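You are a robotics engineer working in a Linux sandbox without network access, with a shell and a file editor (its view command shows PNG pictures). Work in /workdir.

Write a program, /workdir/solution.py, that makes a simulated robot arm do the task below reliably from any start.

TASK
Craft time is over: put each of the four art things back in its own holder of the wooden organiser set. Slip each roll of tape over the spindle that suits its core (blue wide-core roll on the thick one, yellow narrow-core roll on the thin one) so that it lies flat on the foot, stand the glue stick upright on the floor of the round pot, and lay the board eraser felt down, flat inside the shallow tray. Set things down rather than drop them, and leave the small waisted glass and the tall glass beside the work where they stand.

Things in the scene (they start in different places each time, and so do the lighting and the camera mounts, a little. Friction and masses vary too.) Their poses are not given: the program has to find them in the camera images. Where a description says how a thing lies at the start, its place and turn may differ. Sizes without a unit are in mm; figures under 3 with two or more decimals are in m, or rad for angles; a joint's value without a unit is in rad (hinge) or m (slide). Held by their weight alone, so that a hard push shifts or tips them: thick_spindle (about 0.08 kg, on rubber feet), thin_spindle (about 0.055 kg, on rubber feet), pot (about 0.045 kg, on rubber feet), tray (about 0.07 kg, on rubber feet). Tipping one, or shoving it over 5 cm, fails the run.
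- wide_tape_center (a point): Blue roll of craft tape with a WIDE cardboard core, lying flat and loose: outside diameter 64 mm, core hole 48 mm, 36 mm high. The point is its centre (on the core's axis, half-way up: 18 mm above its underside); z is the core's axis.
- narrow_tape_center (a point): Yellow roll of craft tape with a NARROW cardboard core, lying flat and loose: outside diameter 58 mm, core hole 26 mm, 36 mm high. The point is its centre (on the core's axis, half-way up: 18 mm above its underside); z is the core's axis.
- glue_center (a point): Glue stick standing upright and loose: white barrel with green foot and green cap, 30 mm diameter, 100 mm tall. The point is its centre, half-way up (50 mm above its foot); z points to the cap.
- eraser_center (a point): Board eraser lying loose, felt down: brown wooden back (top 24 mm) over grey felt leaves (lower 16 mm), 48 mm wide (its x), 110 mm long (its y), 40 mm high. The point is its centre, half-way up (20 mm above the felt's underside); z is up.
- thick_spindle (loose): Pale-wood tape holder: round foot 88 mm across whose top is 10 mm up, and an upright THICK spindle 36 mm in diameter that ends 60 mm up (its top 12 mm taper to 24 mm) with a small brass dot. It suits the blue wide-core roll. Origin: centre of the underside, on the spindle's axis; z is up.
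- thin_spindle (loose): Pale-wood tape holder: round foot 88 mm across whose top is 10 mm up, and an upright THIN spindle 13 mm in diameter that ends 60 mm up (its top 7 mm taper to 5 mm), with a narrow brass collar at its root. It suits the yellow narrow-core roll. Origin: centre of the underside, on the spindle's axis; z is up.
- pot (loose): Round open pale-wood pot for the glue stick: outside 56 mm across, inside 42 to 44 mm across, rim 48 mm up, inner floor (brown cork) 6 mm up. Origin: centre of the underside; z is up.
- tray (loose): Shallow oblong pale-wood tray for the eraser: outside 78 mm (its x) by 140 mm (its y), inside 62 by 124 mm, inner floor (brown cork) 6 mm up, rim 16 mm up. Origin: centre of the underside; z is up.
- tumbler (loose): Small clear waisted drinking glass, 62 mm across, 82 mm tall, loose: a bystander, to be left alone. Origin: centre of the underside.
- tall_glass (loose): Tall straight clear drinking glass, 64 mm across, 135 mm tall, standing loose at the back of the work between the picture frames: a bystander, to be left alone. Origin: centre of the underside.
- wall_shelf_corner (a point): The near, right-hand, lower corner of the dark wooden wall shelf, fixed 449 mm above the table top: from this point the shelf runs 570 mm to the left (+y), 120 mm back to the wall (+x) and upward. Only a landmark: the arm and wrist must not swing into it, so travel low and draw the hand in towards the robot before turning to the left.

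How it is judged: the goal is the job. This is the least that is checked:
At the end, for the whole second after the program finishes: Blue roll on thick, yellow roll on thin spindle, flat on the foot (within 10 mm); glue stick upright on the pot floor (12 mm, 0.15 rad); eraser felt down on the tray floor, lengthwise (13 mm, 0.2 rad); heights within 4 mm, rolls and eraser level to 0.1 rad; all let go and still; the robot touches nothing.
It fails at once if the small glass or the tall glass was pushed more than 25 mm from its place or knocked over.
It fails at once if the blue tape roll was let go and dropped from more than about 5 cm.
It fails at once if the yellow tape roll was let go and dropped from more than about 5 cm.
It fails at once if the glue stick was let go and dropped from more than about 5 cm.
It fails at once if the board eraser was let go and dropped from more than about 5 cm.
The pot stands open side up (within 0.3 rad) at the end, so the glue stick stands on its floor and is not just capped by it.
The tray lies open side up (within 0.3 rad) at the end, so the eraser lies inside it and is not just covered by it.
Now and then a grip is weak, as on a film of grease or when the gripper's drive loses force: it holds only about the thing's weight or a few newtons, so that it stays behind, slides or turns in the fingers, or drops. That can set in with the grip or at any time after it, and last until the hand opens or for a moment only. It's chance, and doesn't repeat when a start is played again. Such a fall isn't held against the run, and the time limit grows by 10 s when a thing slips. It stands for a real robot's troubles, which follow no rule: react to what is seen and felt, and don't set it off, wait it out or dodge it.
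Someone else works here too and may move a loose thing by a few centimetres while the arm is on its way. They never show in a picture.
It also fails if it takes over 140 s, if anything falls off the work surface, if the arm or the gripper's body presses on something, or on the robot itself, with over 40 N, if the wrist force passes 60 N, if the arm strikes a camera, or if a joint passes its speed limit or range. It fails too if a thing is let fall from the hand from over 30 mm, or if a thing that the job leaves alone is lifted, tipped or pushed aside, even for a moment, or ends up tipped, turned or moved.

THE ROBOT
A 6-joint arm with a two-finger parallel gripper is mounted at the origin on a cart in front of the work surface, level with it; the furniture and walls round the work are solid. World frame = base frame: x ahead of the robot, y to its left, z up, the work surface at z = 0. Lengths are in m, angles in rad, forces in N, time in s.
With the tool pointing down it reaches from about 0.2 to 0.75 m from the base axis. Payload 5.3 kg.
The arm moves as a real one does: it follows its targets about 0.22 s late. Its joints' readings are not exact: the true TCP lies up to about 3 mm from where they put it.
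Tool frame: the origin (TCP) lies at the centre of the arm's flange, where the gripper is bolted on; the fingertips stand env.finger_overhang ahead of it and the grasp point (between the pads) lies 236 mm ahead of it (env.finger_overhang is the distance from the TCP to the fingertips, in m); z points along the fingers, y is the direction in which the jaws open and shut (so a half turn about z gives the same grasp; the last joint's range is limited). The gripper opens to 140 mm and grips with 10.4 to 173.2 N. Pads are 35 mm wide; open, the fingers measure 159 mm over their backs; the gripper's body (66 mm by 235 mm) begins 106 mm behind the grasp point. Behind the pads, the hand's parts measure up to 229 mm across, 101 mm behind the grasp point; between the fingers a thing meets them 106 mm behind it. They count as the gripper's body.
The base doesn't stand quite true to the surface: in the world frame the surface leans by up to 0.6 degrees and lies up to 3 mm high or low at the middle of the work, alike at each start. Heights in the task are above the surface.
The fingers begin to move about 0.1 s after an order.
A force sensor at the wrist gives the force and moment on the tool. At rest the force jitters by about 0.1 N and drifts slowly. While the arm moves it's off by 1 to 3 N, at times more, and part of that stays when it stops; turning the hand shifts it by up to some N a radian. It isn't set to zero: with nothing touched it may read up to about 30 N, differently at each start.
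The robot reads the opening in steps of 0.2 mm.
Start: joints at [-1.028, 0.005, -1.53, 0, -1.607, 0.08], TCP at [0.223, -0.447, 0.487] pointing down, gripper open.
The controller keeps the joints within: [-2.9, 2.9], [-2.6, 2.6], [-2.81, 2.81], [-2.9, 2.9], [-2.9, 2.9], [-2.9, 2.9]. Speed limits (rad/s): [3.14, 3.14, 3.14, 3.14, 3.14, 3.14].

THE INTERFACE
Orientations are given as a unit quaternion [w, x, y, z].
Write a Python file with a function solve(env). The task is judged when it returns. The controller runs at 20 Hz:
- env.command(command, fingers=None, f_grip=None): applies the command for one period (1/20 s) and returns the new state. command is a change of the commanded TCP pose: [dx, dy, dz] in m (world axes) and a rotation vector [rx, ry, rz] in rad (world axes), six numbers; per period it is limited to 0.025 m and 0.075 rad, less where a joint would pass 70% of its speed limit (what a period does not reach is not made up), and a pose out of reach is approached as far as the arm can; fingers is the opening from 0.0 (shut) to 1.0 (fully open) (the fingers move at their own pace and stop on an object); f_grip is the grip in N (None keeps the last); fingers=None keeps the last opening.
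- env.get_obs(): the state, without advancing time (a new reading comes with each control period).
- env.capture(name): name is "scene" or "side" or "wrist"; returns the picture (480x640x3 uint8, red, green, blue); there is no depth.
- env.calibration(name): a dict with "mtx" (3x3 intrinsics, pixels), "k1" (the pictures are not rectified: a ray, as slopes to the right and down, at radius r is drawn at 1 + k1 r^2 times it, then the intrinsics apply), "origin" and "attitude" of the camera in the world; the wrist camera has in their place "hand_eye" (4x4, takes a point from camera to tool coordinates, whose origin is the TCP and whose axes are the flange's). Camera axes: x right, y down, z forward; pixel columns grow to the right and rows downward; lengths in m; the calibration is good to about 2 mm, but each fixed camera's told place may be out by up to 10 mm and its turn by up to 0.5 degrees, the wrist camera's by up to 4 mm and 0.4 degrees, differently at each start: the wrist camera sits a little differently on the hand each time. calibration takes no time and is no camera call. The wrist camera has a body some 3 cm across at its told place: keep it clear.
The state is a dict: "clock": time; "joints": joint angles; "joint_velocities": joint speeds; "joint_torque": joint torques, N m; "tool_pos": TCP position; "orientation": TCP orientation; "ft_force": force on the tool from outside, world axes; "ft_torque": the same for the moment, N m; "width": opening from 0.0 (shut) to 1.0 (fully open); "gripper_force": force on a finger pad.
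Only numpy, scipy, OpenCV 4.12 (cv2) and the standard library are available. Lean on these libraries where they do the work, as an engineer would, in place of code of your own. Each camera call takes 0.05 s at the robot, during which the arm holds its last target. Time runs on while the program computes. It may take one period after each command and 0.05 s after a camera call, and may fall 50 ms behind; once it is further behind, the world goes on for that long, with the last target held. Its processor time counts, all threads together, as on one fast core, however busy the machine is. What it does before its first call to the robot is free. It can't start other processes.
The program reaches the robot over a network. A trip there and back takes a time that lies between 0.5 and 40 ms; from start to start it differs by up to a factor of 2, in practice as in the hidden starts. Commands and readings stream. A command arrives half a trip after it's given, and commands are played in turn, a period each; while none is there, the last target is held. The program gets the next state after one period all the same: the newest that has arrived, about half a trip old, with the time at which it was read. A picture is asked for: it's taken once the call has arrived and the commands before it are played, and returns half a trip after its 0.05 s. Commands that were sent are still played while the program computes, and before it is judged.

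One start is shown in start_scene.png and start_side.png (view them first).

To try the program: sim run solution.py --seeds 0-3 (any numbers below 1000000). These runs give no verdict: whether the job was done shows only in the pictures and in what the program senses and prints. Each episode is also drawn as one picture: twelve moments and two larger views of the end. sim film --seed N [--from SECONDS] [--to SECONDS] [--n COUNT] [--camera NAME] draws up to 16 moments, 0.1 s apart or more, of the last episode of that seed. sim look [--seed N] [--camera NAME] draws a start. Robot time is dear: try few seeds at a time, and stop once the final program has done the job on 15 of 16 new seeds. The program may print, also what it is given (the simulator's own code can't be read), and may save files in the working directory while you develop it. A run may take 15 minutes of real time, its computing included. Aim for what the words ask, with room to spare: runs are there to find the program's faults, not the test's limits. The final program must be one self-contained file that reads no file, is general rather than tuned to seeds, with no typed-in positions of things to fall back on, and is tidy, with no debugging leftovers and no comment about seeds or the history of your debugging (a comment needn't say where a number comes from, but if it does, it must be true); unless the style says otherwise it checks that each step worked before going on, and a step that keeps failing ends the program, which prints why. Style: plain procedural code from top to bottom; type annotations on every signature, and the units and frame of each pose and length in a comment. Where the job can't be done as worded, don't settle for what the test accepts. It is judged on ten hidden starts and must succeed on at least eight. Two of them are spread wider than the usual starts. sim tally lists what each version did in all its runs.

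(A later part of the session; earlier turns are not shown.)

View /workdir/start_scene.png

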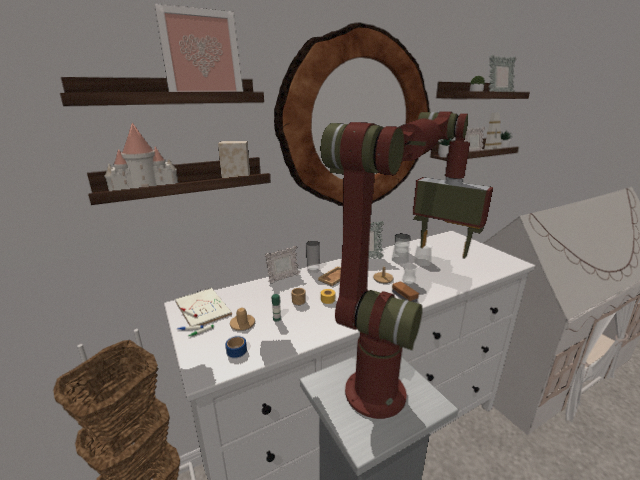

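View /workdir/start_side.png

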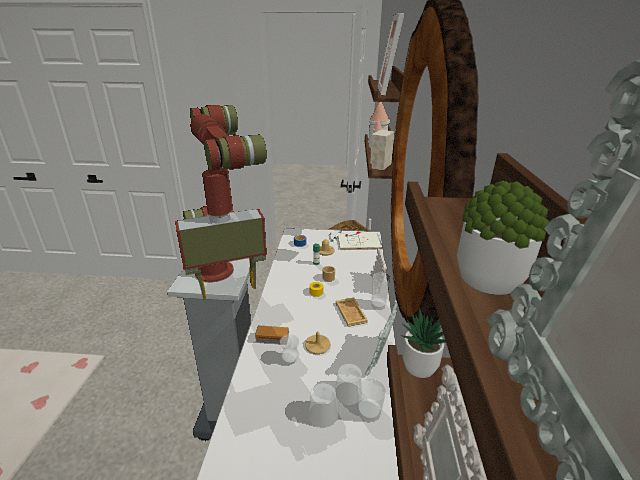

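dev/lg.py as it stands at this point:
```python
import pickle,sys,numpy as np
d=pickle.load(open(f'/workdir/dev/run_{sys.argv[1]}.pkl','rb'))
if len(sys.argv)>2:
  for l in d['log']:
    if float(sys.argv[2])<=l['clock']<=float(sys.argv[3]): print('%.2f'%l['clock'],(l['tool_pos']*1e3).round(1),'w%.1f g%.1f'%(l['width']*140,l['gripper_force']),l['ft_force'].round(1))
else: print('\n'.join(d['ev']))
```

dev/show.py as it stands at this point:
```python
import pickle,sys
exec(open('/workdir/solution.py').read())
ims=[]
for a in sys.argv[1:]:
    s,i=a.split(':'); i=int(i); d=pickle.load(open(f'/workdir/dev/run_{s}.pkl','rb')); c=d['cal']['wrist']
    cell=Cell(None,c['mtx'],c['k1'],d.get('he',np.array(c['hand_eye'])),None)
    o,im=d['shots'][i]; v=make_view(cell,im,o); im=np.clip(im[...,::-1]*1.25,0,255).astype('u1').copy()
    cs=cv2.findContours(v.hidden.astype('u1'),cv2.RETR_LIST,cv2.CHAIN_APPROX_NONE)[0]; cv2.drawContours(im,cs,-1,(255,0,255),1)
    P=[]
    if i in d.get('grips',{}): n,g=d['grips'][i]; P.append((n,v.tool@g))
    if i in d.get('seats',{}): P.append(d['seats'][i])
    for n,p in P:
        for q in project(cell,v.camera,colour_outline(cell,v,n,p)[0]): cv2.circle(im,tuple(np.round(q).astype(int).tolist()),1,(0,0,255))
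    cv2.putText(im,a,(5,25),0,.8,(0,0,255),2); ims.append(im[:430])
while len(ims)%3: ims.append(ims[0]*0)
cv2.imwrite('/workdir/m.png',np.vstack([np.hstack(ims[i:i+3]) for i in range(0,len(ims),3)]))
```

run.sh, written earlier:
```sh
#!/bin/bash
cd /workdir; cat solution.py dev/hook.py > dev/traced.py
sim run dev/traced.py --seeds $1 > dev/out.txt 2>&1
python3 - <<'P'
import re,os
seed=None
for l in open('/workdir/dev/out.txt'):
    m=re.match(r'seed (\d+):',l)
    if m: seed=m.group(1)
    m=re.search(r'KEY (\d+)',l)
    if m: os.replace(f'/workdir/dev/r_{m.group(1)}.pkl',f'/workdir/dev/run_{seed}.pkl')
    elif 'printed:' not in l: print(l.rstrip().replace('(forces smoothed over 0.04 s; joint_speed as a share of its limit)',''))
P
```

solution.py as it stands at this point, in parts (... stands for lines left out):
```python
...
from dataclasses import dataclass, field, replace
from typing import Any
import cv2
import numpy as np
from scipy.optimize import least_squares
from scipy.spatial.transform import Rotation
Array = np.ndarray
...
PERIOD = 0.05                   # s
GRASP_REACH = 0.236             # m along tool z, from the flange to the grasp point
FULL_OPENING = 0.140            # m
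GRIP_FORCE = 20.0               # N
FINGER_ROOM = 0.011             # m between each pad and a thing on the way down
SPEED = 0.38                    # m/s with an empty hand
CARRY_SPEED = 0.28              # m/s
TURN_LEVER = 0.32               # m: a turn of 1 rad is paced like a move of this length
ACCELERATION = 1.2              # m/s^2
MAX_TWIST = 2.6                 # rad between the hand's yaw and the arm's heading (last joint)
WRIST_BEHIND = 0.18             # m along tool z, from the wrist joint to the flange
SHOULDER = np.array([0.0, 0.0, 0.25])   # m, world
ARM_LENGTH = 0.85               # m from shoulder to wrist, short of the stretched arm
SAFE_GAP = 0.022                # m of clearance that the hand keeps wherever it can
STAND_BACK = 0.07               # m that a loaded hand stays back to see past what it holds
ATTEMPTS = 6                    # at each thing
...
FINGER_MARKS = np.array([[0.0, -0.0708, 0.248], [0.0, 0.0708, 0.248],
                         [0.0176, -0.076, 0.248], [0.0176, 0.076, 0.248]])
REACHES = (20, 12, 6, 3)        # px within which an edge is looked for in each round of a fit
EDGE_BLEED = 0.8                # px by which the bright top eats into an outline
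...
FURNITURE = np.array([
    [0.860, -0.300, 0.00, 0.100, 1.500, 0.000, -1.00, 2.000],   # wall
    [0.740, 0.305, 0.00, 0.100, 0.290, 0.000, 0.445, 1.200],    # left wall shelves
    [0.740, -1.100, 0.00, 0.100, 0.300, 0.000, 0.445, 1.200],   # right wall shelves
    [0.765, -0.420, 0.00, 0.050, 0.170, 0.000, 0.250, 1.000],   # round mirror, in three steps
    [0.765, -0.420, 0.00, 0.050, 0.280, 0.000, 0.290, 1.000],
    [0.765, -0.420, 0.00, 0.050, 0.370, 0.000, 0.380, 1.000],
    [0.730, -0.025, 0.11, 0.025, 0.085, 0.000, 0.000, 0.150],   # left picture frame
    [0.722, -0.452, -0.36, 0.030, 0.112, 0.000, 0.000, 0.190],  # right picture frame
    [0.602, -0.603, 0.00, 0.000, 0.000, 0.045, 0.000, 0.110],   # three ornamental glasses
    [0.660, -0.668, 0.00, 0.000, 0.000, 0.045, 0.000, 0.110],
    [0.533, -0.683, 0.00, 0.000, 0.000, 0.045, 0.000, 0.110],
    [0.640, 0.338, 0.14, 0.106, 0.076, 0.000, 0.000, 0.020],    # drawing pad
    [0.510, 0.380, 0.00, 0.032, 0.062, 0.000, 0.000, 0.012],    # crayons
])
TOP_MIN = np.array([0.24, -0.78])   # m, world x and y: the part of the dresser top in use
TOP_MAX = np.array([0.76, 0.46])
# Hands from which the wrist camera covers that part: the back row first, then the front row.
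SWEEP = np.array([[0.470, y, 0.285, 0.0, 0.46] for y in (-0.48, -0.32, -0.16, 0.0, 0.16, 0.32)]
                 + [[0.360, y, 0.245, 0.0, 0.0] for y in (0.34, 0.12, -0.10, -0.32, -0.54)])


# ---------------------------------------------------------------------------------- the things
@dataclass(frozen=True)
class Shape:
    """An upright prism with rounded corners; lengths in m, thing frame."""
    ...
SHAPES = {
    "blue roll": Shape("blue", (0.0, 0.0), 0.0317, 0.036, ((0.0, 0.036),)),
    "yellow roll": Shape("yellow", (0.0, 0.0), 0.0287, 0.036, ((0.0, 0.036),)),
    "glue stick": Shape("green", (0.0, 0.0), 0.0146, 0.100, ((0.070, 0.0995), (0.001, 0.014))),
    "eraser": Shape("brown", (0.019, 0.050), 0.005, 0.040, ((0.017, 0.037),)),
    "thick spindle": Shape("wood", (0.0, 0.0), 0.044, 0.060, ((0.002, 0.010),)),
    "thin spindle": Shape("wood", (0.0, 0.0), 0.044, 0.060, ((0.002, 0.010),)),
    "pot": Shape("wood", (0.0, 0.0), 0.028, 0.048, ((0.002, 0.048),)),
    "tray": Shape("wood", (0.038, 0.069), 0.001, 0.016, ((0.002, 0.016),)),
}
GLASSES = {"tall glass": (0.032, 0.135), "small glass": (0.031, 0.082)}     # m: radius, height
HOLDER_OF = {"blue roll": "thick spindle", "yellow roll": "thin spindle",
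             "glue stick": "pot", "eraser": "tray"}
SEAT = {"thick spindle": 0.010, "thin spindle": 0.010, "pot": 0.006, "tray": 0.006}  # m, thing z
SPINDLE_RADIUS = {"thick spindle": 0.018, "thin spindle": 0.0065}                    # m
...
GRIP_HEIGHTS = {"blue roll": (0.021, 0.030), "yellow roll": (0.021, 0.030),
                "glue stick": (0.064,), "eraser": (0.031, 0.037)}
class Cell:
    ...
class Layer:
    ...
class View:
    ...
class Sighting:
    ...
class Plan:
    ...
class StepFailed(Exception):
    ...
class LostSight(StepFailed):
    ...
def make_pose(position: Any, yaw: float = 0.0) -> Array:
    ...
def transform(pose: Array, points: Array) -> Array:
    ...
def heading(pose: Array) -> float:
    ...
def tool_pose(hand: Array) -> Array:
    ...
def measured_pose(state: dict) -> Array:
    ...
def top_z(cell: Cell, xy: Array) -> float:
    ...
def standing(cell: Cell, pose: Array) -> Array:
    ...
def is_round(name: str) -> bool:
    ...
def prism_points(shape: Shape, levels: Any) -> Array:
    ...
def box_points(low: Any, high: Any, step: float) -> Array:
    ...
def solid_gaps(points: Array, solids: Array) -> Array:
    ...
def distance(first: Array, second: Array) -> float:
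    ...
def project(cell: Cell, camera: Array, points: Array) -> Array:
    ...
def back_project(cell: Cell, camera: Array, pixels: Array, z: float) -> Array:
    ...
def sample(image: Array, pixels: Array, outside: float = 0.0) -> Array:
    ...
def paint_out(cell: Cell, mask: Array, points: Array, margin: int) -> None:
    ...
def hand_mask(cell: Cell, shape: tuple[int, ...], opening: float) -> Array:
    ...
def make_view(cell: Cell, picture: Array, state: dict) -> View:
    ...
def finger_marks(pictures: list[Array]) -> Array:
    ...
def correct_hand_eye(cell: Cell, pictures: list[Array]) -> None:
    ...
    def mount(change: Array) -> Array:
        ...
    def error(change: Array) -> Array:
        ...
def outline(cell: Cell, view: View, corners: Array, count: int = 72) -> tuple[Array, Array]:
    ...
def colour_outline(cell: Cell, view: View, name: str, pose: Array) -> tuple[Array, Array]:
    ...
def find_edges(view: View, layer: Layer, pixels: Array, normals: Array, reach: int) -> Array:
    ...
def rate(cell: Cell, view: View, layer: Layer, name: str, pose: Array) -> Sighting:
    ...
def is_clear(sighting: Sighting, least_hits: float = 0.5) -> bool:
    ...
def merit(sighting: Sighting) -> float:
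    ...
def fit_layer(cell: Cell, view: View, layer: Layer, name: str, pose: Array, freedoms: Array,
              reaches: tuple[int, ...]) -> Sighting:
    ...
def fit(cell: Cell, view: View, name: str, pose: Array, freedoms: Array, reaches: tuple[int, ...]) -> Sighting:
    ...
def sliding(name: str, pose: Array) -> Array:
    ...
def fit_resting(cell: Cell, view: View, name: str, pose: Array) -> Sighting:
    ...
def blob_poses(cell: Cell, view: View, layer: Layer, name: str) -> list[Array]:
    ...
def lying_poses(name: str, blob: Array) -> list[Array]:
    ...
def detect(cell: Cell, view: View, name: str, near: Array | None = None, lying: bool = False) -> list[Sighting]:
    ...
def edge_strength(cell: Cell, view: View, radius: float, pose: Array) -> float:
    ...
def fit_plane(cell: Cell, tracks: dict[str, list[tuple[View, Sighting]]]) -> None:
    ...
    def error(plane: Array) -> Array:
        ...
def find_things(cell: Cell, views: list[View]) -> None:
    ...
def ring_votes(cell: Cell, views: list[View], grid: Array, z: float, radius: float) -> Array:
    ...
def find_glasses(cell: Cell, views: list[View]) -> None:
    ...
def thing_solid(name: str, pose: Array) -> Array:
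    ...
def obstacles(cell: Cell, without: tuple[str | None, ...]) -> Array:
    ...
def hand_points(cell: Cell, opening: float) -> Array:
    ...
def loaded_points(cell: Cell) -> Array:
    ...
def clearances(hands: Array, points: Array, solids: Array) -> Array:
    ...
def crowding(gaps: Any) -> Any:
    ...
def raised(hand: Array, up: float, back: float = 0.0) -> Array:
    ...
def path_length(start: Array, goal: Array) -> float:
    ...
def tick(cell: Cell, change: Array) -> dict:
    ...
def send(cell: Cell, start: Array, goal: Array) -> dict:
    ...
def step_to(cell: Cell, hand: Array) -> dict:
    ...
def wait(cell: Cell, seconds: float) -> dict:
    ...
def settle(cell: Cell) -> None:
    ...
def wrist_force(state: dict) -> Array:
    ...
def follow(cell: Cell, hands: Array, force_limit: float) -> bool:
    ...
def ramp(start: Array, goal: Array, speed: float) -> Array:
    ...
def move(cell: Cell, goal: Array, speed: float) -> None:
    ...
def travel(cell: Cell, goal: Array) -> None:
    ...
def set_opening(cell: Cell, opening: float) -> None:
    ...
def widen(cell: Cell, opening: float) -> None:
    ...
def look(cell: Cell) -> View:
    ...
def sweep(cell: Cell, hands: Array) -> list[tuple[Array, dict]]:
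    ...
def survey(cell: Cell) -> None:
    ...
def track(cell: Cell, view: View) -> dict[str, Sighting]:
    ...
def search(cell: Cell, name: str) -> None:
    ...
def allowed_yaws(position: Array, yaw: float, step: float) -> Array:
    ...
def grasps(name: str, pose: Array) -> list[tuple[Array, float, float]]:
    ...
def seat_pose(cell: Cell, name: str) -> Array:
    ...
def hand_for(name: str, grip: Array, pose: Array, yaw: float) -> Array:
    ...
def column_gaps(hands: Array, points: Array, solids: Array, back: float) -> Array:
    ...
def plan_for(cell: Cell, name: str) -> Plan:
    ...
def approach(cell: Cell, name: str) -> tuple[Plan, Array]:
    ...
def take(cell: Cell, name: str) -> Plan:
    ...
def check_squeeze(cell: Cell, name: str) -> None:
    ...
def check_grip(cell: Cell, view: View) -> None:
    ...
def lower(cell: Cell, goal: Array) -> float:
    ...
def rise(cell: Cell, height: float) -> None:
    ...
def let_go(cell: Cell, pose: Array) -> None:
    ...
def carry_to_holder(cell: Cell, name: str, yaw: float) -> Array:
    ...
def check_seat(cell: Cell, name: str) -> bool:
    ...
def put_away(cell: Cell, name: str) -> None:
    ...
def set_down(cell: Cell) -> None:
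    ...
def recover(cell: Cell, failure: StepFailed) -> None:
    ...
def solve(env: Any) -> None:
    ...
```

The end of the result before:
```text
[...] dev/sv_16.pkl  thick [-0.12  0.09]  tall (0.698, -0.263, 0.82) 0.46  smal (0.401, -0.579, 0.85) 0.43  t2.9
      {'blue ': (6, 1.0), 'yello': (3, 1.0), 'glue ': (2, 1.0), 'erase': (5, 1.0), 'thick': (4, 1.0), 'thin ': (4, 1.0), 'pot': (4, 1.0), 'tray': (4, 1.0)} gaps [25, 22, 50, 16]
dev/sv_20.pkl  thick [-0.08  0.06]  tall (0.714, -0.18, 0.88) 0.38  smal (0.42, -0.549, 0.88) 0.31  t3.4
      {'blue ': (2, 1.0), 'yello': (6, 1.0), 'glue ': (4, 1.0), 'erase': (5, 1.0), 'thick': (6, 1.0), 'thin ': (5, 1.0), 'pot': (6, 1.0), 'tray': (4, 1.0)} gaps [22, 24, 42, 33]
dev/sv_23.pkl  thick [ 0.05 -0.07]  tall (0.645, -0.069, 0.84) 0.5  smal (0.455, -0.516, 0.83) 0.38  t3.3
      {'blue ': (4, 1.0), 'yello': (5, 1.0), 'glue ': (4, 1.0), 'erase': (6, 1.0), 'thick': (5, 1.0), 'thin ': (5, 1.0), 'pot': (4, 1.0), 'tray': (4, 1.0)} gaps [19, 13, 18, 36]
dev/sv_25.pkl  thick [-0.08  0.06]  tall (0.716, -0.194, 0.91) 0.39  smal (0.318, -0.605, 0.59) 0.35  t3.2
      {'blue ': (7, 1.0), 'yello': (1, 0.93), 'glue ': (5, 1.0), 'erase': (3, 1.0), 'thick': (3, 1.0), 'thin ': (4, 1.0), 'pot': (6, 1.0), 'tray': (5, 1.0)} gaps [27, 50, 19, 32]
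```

```bash
cd /workdir; sed -i 's/\[\[0.360, y, 0.245/[[0.335, y, 0.245/' solution.py; cat > dev/drop.py <<'E'

_todo=set(DROP); _cnt={}
_tick=tick
def tick(c,ch):
    if c.held in _todo and np.linalg.norm(ch[:2])>0.008:
        _cnt[c.held]=_cnt.get(c.held,0)+1
        if _cnt[c.held]==9:
            _todo.remove(c.held); print('TEST DROP',c.held,(tool_pose(c.hand)@c.grip)[:3,3]); c.env.command(ch,fingers=(c.opening+.008)/.14); _cnt['n']=5; return c.env.get_obs()
    if _cnt.get('n',0)>0:
        _cnt['n']-=1
        if _cnt['n']==0: return c.env.command(ch,fingers=0.)
    return _tick(c,ch)
E
sed -i 's|cat solution.py dev/hook.py > dev/traced.py|cat solution.py dev/hook.py > dev/traced.py; [ -n "$2" ] \&\& { echo "DROP=$2"; cat dev/drop.py; } >> dev/traced.py|' dev/run.sh; dev/run.sh 8-9 "['glue stick','yellow roll','eraser']"
```

```text
seed 8: ran (92.03 s, 4.44 s of it while the program computed)
  peaks : {'wrist_N': 10.45, 'joint_speed': 0.36}; upsets: ['wide_tape was moved 16 mm at 19.3 s']
     24.5 #14 TEST DROP yellow roll [ 0.4018 -0.2834  0.0904]
     25.0 #14 the yellow roll slipped out of the fingers; trying again
     27.1 #15   found yellow roll [ 0.4304 -0.2126 -0.0012] up [0. 0. 1.]
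     40.2 #22 the yellow roll is in its holder
     53.9 #29 the blue roll is in its holder
     61.6 #33 TEST DROP glue stick [0.4143 0.2573 0.0283]
     62.1 #33 the glue stick slipped out of the fingers; trying again
     64.7 #34   found glue stick [0.4158 0.2572 0.0115] up [ 0.1185 -0.9929  0.    ]
     67.5 #35 the glue stick is not where it was; trying again
     70.4 #36   found glue stick [0.4161 0.2561 0.0115] up [ 0.1207 -0.9927  0.    ]
     73.2 #37 the glue stick is not where it was; trying again
     76.2 #38   found glue stick [0.4161 0.2562 0.0115] up [ 0.1193 -0.9929  0.    ]
     79.0 #39 the glue stick is not where it was; trying again
     82.0 #40   found glue stick [0.416  0.2562 0.0115] up [ 0.1202 -0.9927  0.    ]
     84.9 #41 the glue stick is not where it was; trying again
     87.8 #42   found glue stick [0.4161 0.2561 0.0115] up [ 0.1201 -0.9928  0.    ]
     90.6 #43 giving up: the glue stick is not where it was
    yell gap31 p0.00 yell gap30 p0.00 dz-0.3 off1.4 h1.00 | blue gap20 p0.00 dz0.6 off1.6 h1.00 | glue gap50 p0.00
      weak yellow roll 24.6-25.0 [0.0, 0.0, 0.0, 0.0, 0.0, 0.0, 0.0, 0.0]
      weak glue stick 61.8-62.1 [0.0, 0.0, 0.0, 0.0, 0.0, 0.0, 0.0, 0.0]
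seed 9: ran (86.85 s, 4.15 s of it while the program computed)
  peaks : {'wrist_N': 47.85, 'joint_speed': 0.67}; upsets: ['wide_tape was moved 22 mm at 18.7 s']
     31.5 #18 the blue roll is in its holder
     38.4 #22 TEST DROP glue stick [0.3844 0.2324 0.0782]
     38.9 #22 the glue stick slipped out of the fingers; trying again
     41.0 #23   found glue stick [0.3934 0.21   0.0121] up [ 0.2008 -0.9796  0.    ]
     44.6 #25 the glue stick is not where it was; trying again
     47.6 #26   found glue stick [0.3937 0.2093 0.012 ] up [ 0.2012 -0.9796  0.    ]
     51.3 #28 the glue stick is not where it was; trying again
     54.4 #29   found glue stick [0.3937 0.2093 0.012 ] up [ 0.2013 -0.9795  0.    ]
     64.1 #34 the pot is not where it was; trying again
     71.0 #35   found pot [ 0.4574 -0.135  -0.0007] up [0. 0. 1.]
     80.6 #41 the glue stick stopped short of its seat; trying again
     85.4 #42 giving up: the glue stick is not where it was
    blue gap45 p0.00 dz1.5 off1.6 h1.00 | glue gap38 p0.00 glue gap23 p-0.70 dz-6.0 glue gap13 p0.00 dz30.8 dz18.5
      weak glue stick 38.5-38.9 [0.0, 0.0, 0.0, 0.0, 0.0, 0.0, 0.0, 0.0]
seed 8 drawn, picture: /workdir/pics/film_23_8.png
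seed 9 drawn, picture: /workdir/pics/film_23_9.png
2 run
```

```bash
cd /workdir; python3 dev/lg.py 9 | tail -32 | cut -c1-250; python3 dev/show.py 8:34 8:35 9:24 9:25 9:31 9:32 9:33 9:34 9:38 9:39 9:41 9:42
```

View /workdir/m.png

```bash
cd /workdir; sim film --seed 9 --from 56 --to 86 --n 16 --camera side
```

```text
 31.5 #18 track {'eraser': '[470.  -23.7  -1.2] h0.40 g0.00 m0.00', 'thick spindle': '[513.8 113.7  -1.7] h0.86 g0.00 m0.14'}
 31.5 #18 seated blue roll True [515.  114.8   8.3] h1.00 g0.00 m0.00 0.0015996980651185552
 33.3 #19 track {'glue stick': '[358.9 354.8  -4.1] h1.00 g0.00 m0.00'}
 34.2 #20 track {'glue stick': '[359.  354.4  -4.1] h1.00 g0.00 m0.00'}
 34.2 #20 plan glue stick Plan(cost=np.float64(0.0004694472257262827), gap=np.float32(0.03755167), pick=array([0.3589, 0.355 , 0.0599, 0.0005, 0.    ]), span=np.float64(0.0292), place_yaw=np.float64(0.0))
 37.4 #22 grip glue stick [ -0.3  -0.2 300.5] [358.5 354.   14.2] h0.33 g0.00 m0.00 w28.8
 41.0 #23 track {'eraser': '[472.5 -22.   -1.2] h1.00 g0.00 m0.00', 'thick spindle': '[515.9 115.2  -1.6] h0.81 g0.00 m0.19'}
 43.7 #24 track {'glue stick': '[393.6 210.8  12.1] h0.75 g0.00 m0.25', 'thick spindle': '[516.5 115.6  -1.6] h0.69 g0.24 m0.07'}
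 44.6 #25 track {'thick spindle': '[516.3 116.1  -1.5] h0.68 g0.18 m0.14'}
 47.6 #26 track {'glue stick': '[393.7 209.3  12.1] h0.94 g0.00 m0.06', 'eraser': '[472.6 -22.   -1.2] h0.92 g0.00 m0.00', 'thick spindle': '[516.  115.1  -1.6] h0.89 g0.00 m0.11'}
 50.4 #27 track {'glue stick': '[393.5 210.9  12. ] h0.75 g0.00 m0.25', 'thick spindle': '[516.3 115.4  -1.6] h0.69 g0.24 m0.07'}
 51.3 #28 track {'thick spindle': '[516.3 116.1  -1.5] h0.68 g0.18 m0.14'}
 54.4 #29 track {'glue stick': '[393.7 209.3  12. ] h0.94 g0.00 m0.06', 'eraser': '[472.6 -22.   -1.2] h0.92 g0.00 m0.00', 'thick spindle': '[516.  115.2  -1.6] h0.89 g0.00 m0.11'}
 57.1 #30 track {'glue stick': '[393.5 210.8  12. ] h0.76 g0.00 m0.24', 'thick spindle': '[516.3 115.5  -1.6] h0.69 g0.24 m0.07'}
 58.0 #31 track {'glue stick': '[392.8 211.6  12. ] h0.75 g0.00 m0.25', 'thick spindle': '[516.3 116.1  -1.5] h0.68 g0.18 m0.14'}
 58.0 #31 plan glue stick Plan(cost=np.float64(1.0408875336235601), gap=np.float32(0.023195736), pick=array([ 0.4078,  0.1408,  0.021 , -1.3681, -0.7   ]), span=np.float64(0.0292), place_yaw=np.float64(-1.308996938995747))
 60.9 #33 grip glue stick [-48.8   0.1 289.6] [392.4 213.6  31.7] h0.37 g0.10 m0.09 w29.3
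 64.1 #34 grip glue stick [-48.8   0.1 289.6] [519.6 -93.5  79.3] h0.54 g0.00 m0.00 w29.3
 64.1 #34 track {'thin spindle': '[ 603.1 -246.7    1.2] h1.00 g0.00 m0.00', 'tray': '[ 589.2 -404.9    1.9] h1.00 g0.00 m0.00'}
 67.1 #34 lower -0.006000000000000005
 71.0 #35 track {'yellow roll': '[ 454.9 -134.9   -0.7] h1.00 g0.00 m0.00', 'glue stick': '[521.  -92.3  -0.4] h0.96 g0.00 m0.04', 'eraser': '[469.4 -22.7  -1.2] h0.67 g0.00 m0.00', 'thick spindle': '[513.5 115.4  -1.5] h0.74 g0.14 m0.12', 'thin spin
 72.4 #36 track {'yellow roll': '[ 455.  -134.4   -0.7] h0.88 g0.00 m0.00', 'glue stick': '[522.1 -91.5  -0.4] h1.00 g0.00 m0.00', 'eraser': '[469.7 -22.6  -1.2] h0.65 g0.00 m0.00', 'thick spindle': '[512.8 115.8  -1.8] h0.74 g0.15 m0.11', 'thin spin
 73.3 #37 track {'yellow roll': '[ 455.2 -134.5   -0.7] h0.65 g0.00 m0.12', 'glue stick': '[521.9 -91.7  -0.4] h1.00 g0.00 m0.00', 'eraser': '[469.3 -22.7  -1.2] h0.62 g0.00 m0.00', 'thick spindle': '[512.3 116.   -1.5] h0.74 g0.19 m0.07', 'thin spin
 73.3 #37 plan glue stick Plan(cost=np.float64(1.7024890503645311), gap=np.float32(0.012773756), pick=array([ 0.521 , -0.0923,  0.0636, -0.    ,  0.    ]), span=np.float64(0.0292), place_yaw=np.float64(0.0))
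 76.6 #39 grip glue stick [ -0.5  -0.2 300.5] [521.1 -91.5  17.9] h0.33 g0.00 m0.00 w29.0
 78.3 #40 grip glue stick [ -0.5  -0.2 300.5] [ 388.5 -135.3   78.3] h0.33 g0.00 m0.00 w29.0
 78.3 #40 track {'yellow roll': '[ 454.3 -133.5   -0.7] h1.00 g0.00 m0.00', 'eraser': '[469.5 -21.6  -1.2] h1.00 g0.00 m0.00', 'thick spindle': '[513.4 117.7  -1.5] h0.47 g0.00 m0.00', 'pot': '[ 455.5 -132.8   -0.7] h1.00 g0.00 m0.00'}
 79.3 #41 grip glue stick [ -0.5  -0.2 300.5] [ 454.3 -133.2   72.8] h0.33 g0.00 m0.00 w29.0
 79.3 #41 track {'yellow roll': '[ 455.2 -134.    -0.7] h0.71 g0.00 m0.00', 'eraser': '[470.1 -21.7  -1.2] h1.00 g0.00 m0.00', 'thick spindle': '[513.5 117.4  -1.5] h0.58 g0.00 m0.00', 'thin spindle': '[ 607.4 -245.     1.2] h0.56 g0.00 m0.00', 'pot'
 80.5 #41 lower 0.030833333333333338
 82.8 #41 lower 0.018500000000000003
 85.4 #42 track {'yellow roll': '[ 454.8 -134.5   -0.7] h1.00 g0.00 m0.00', 'eraser': '[469.4 -22.6  -1.2] h0.90 g0.00 m0.00', 'thick spindle': '[512.3 116.4  -1.5] h0.71 g0.17 m0.08', 'thin spindle': '[ 606.2 -245.     1.2] h1.00 g0.00 m0.00', 'pot'
```

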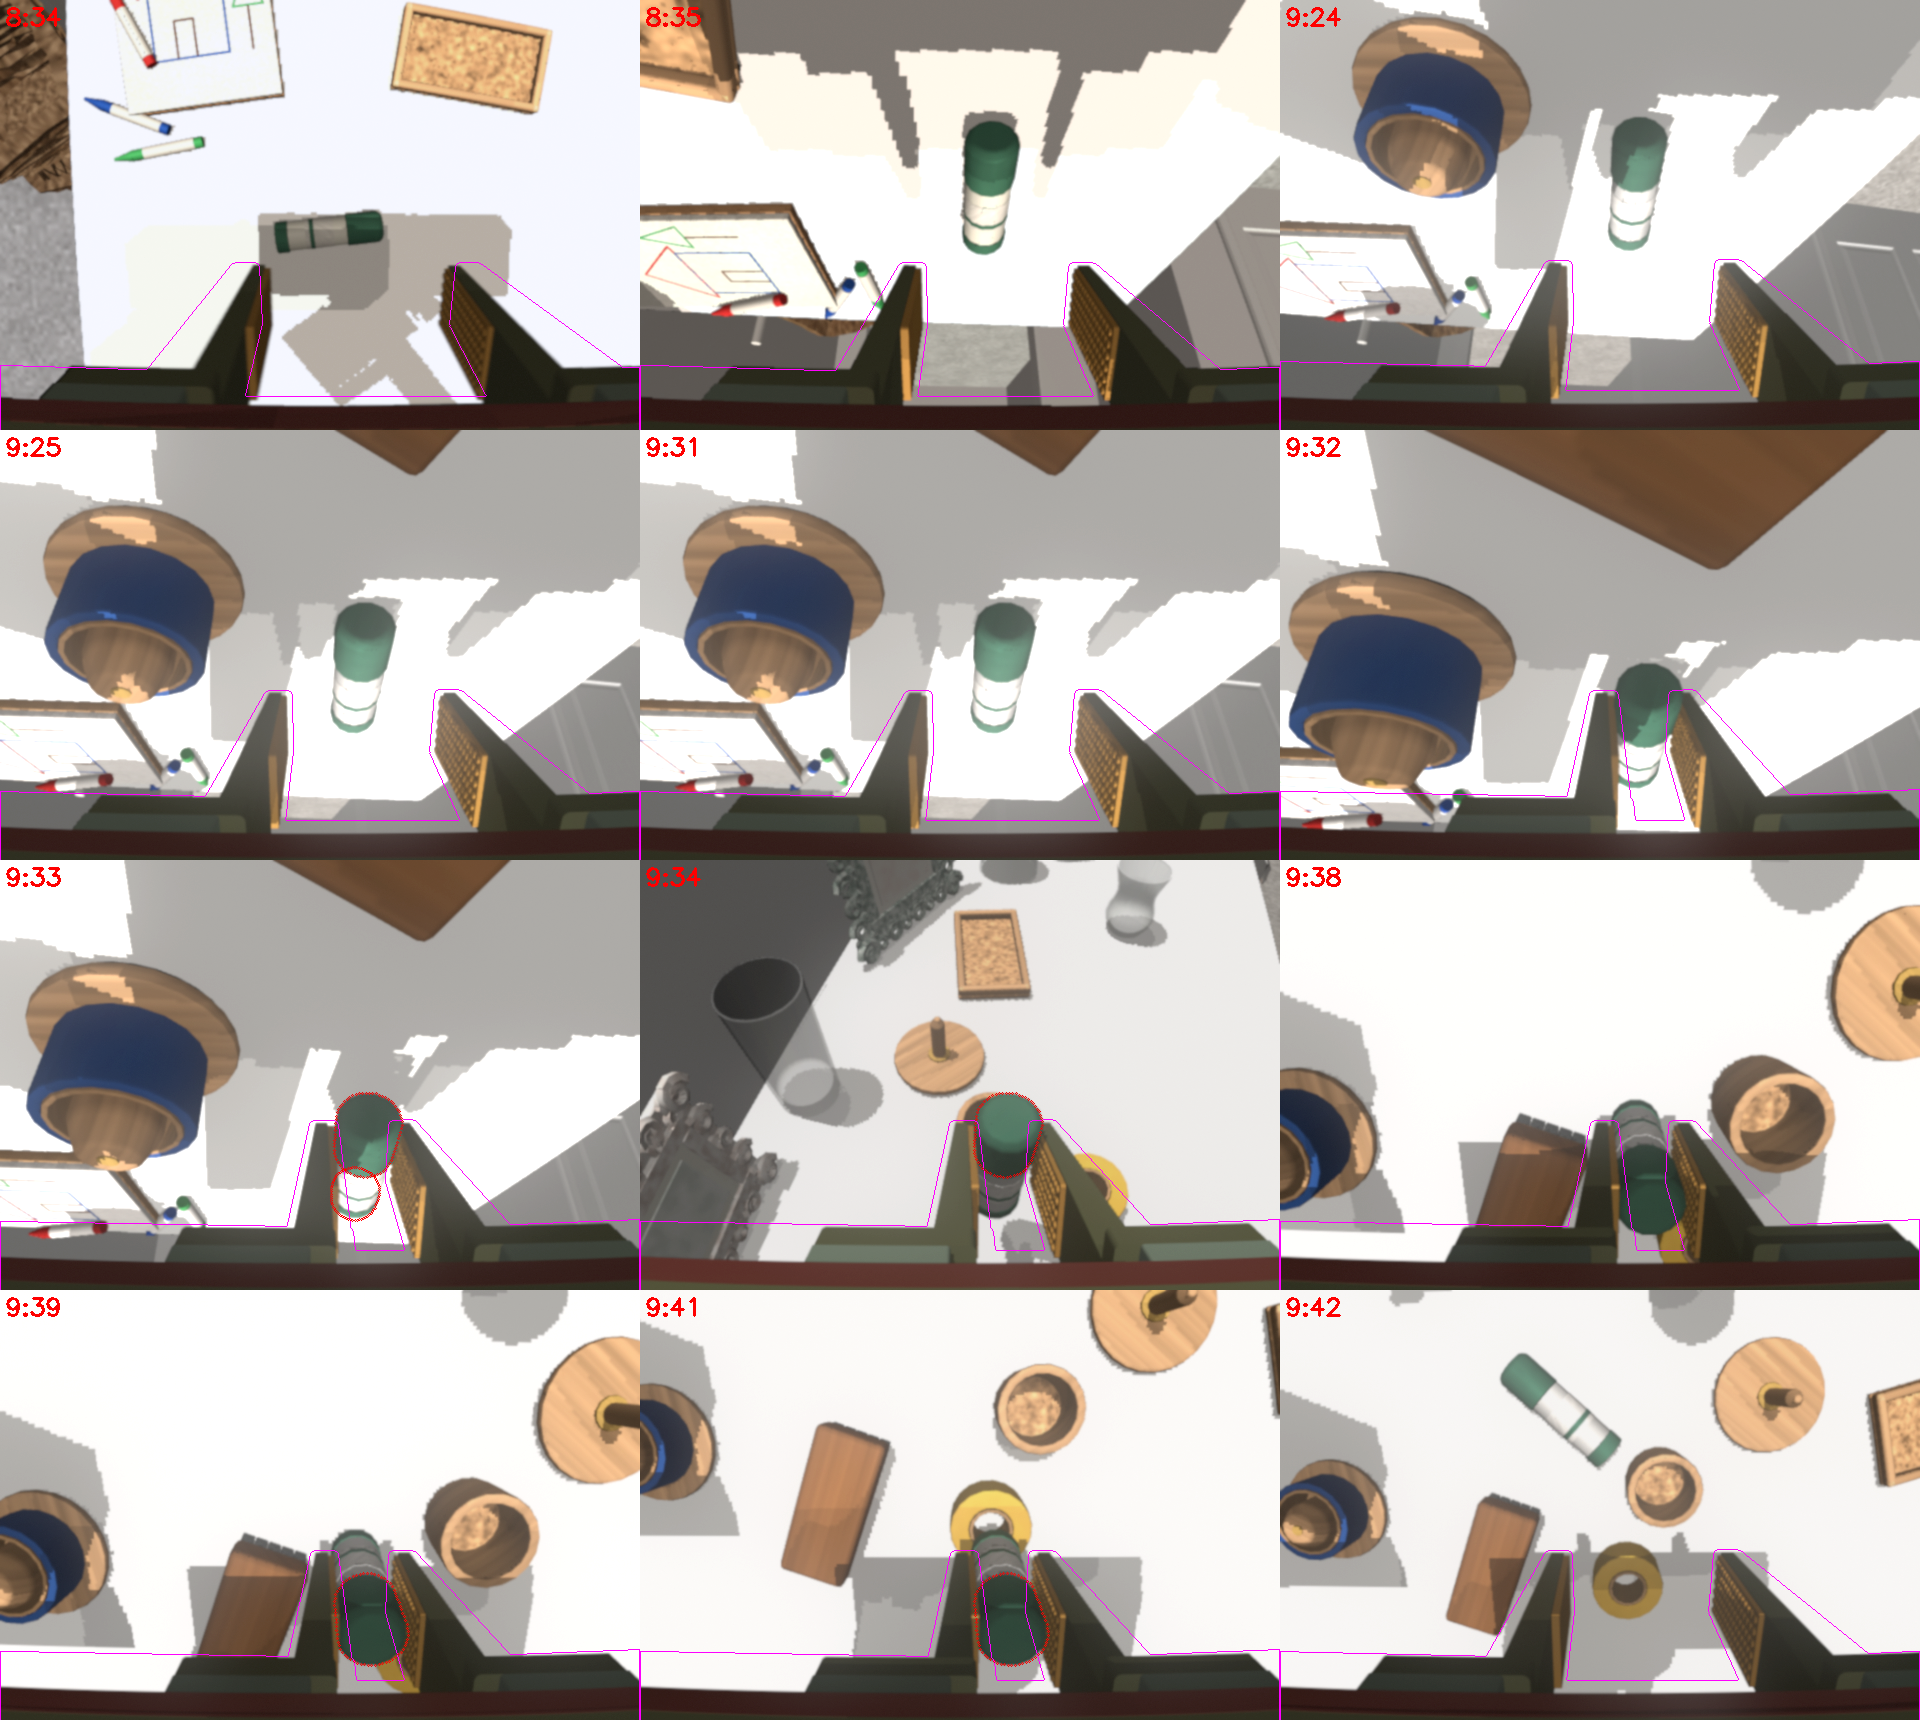

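```text
picture: /workdir/pics/part_0_9.png
```

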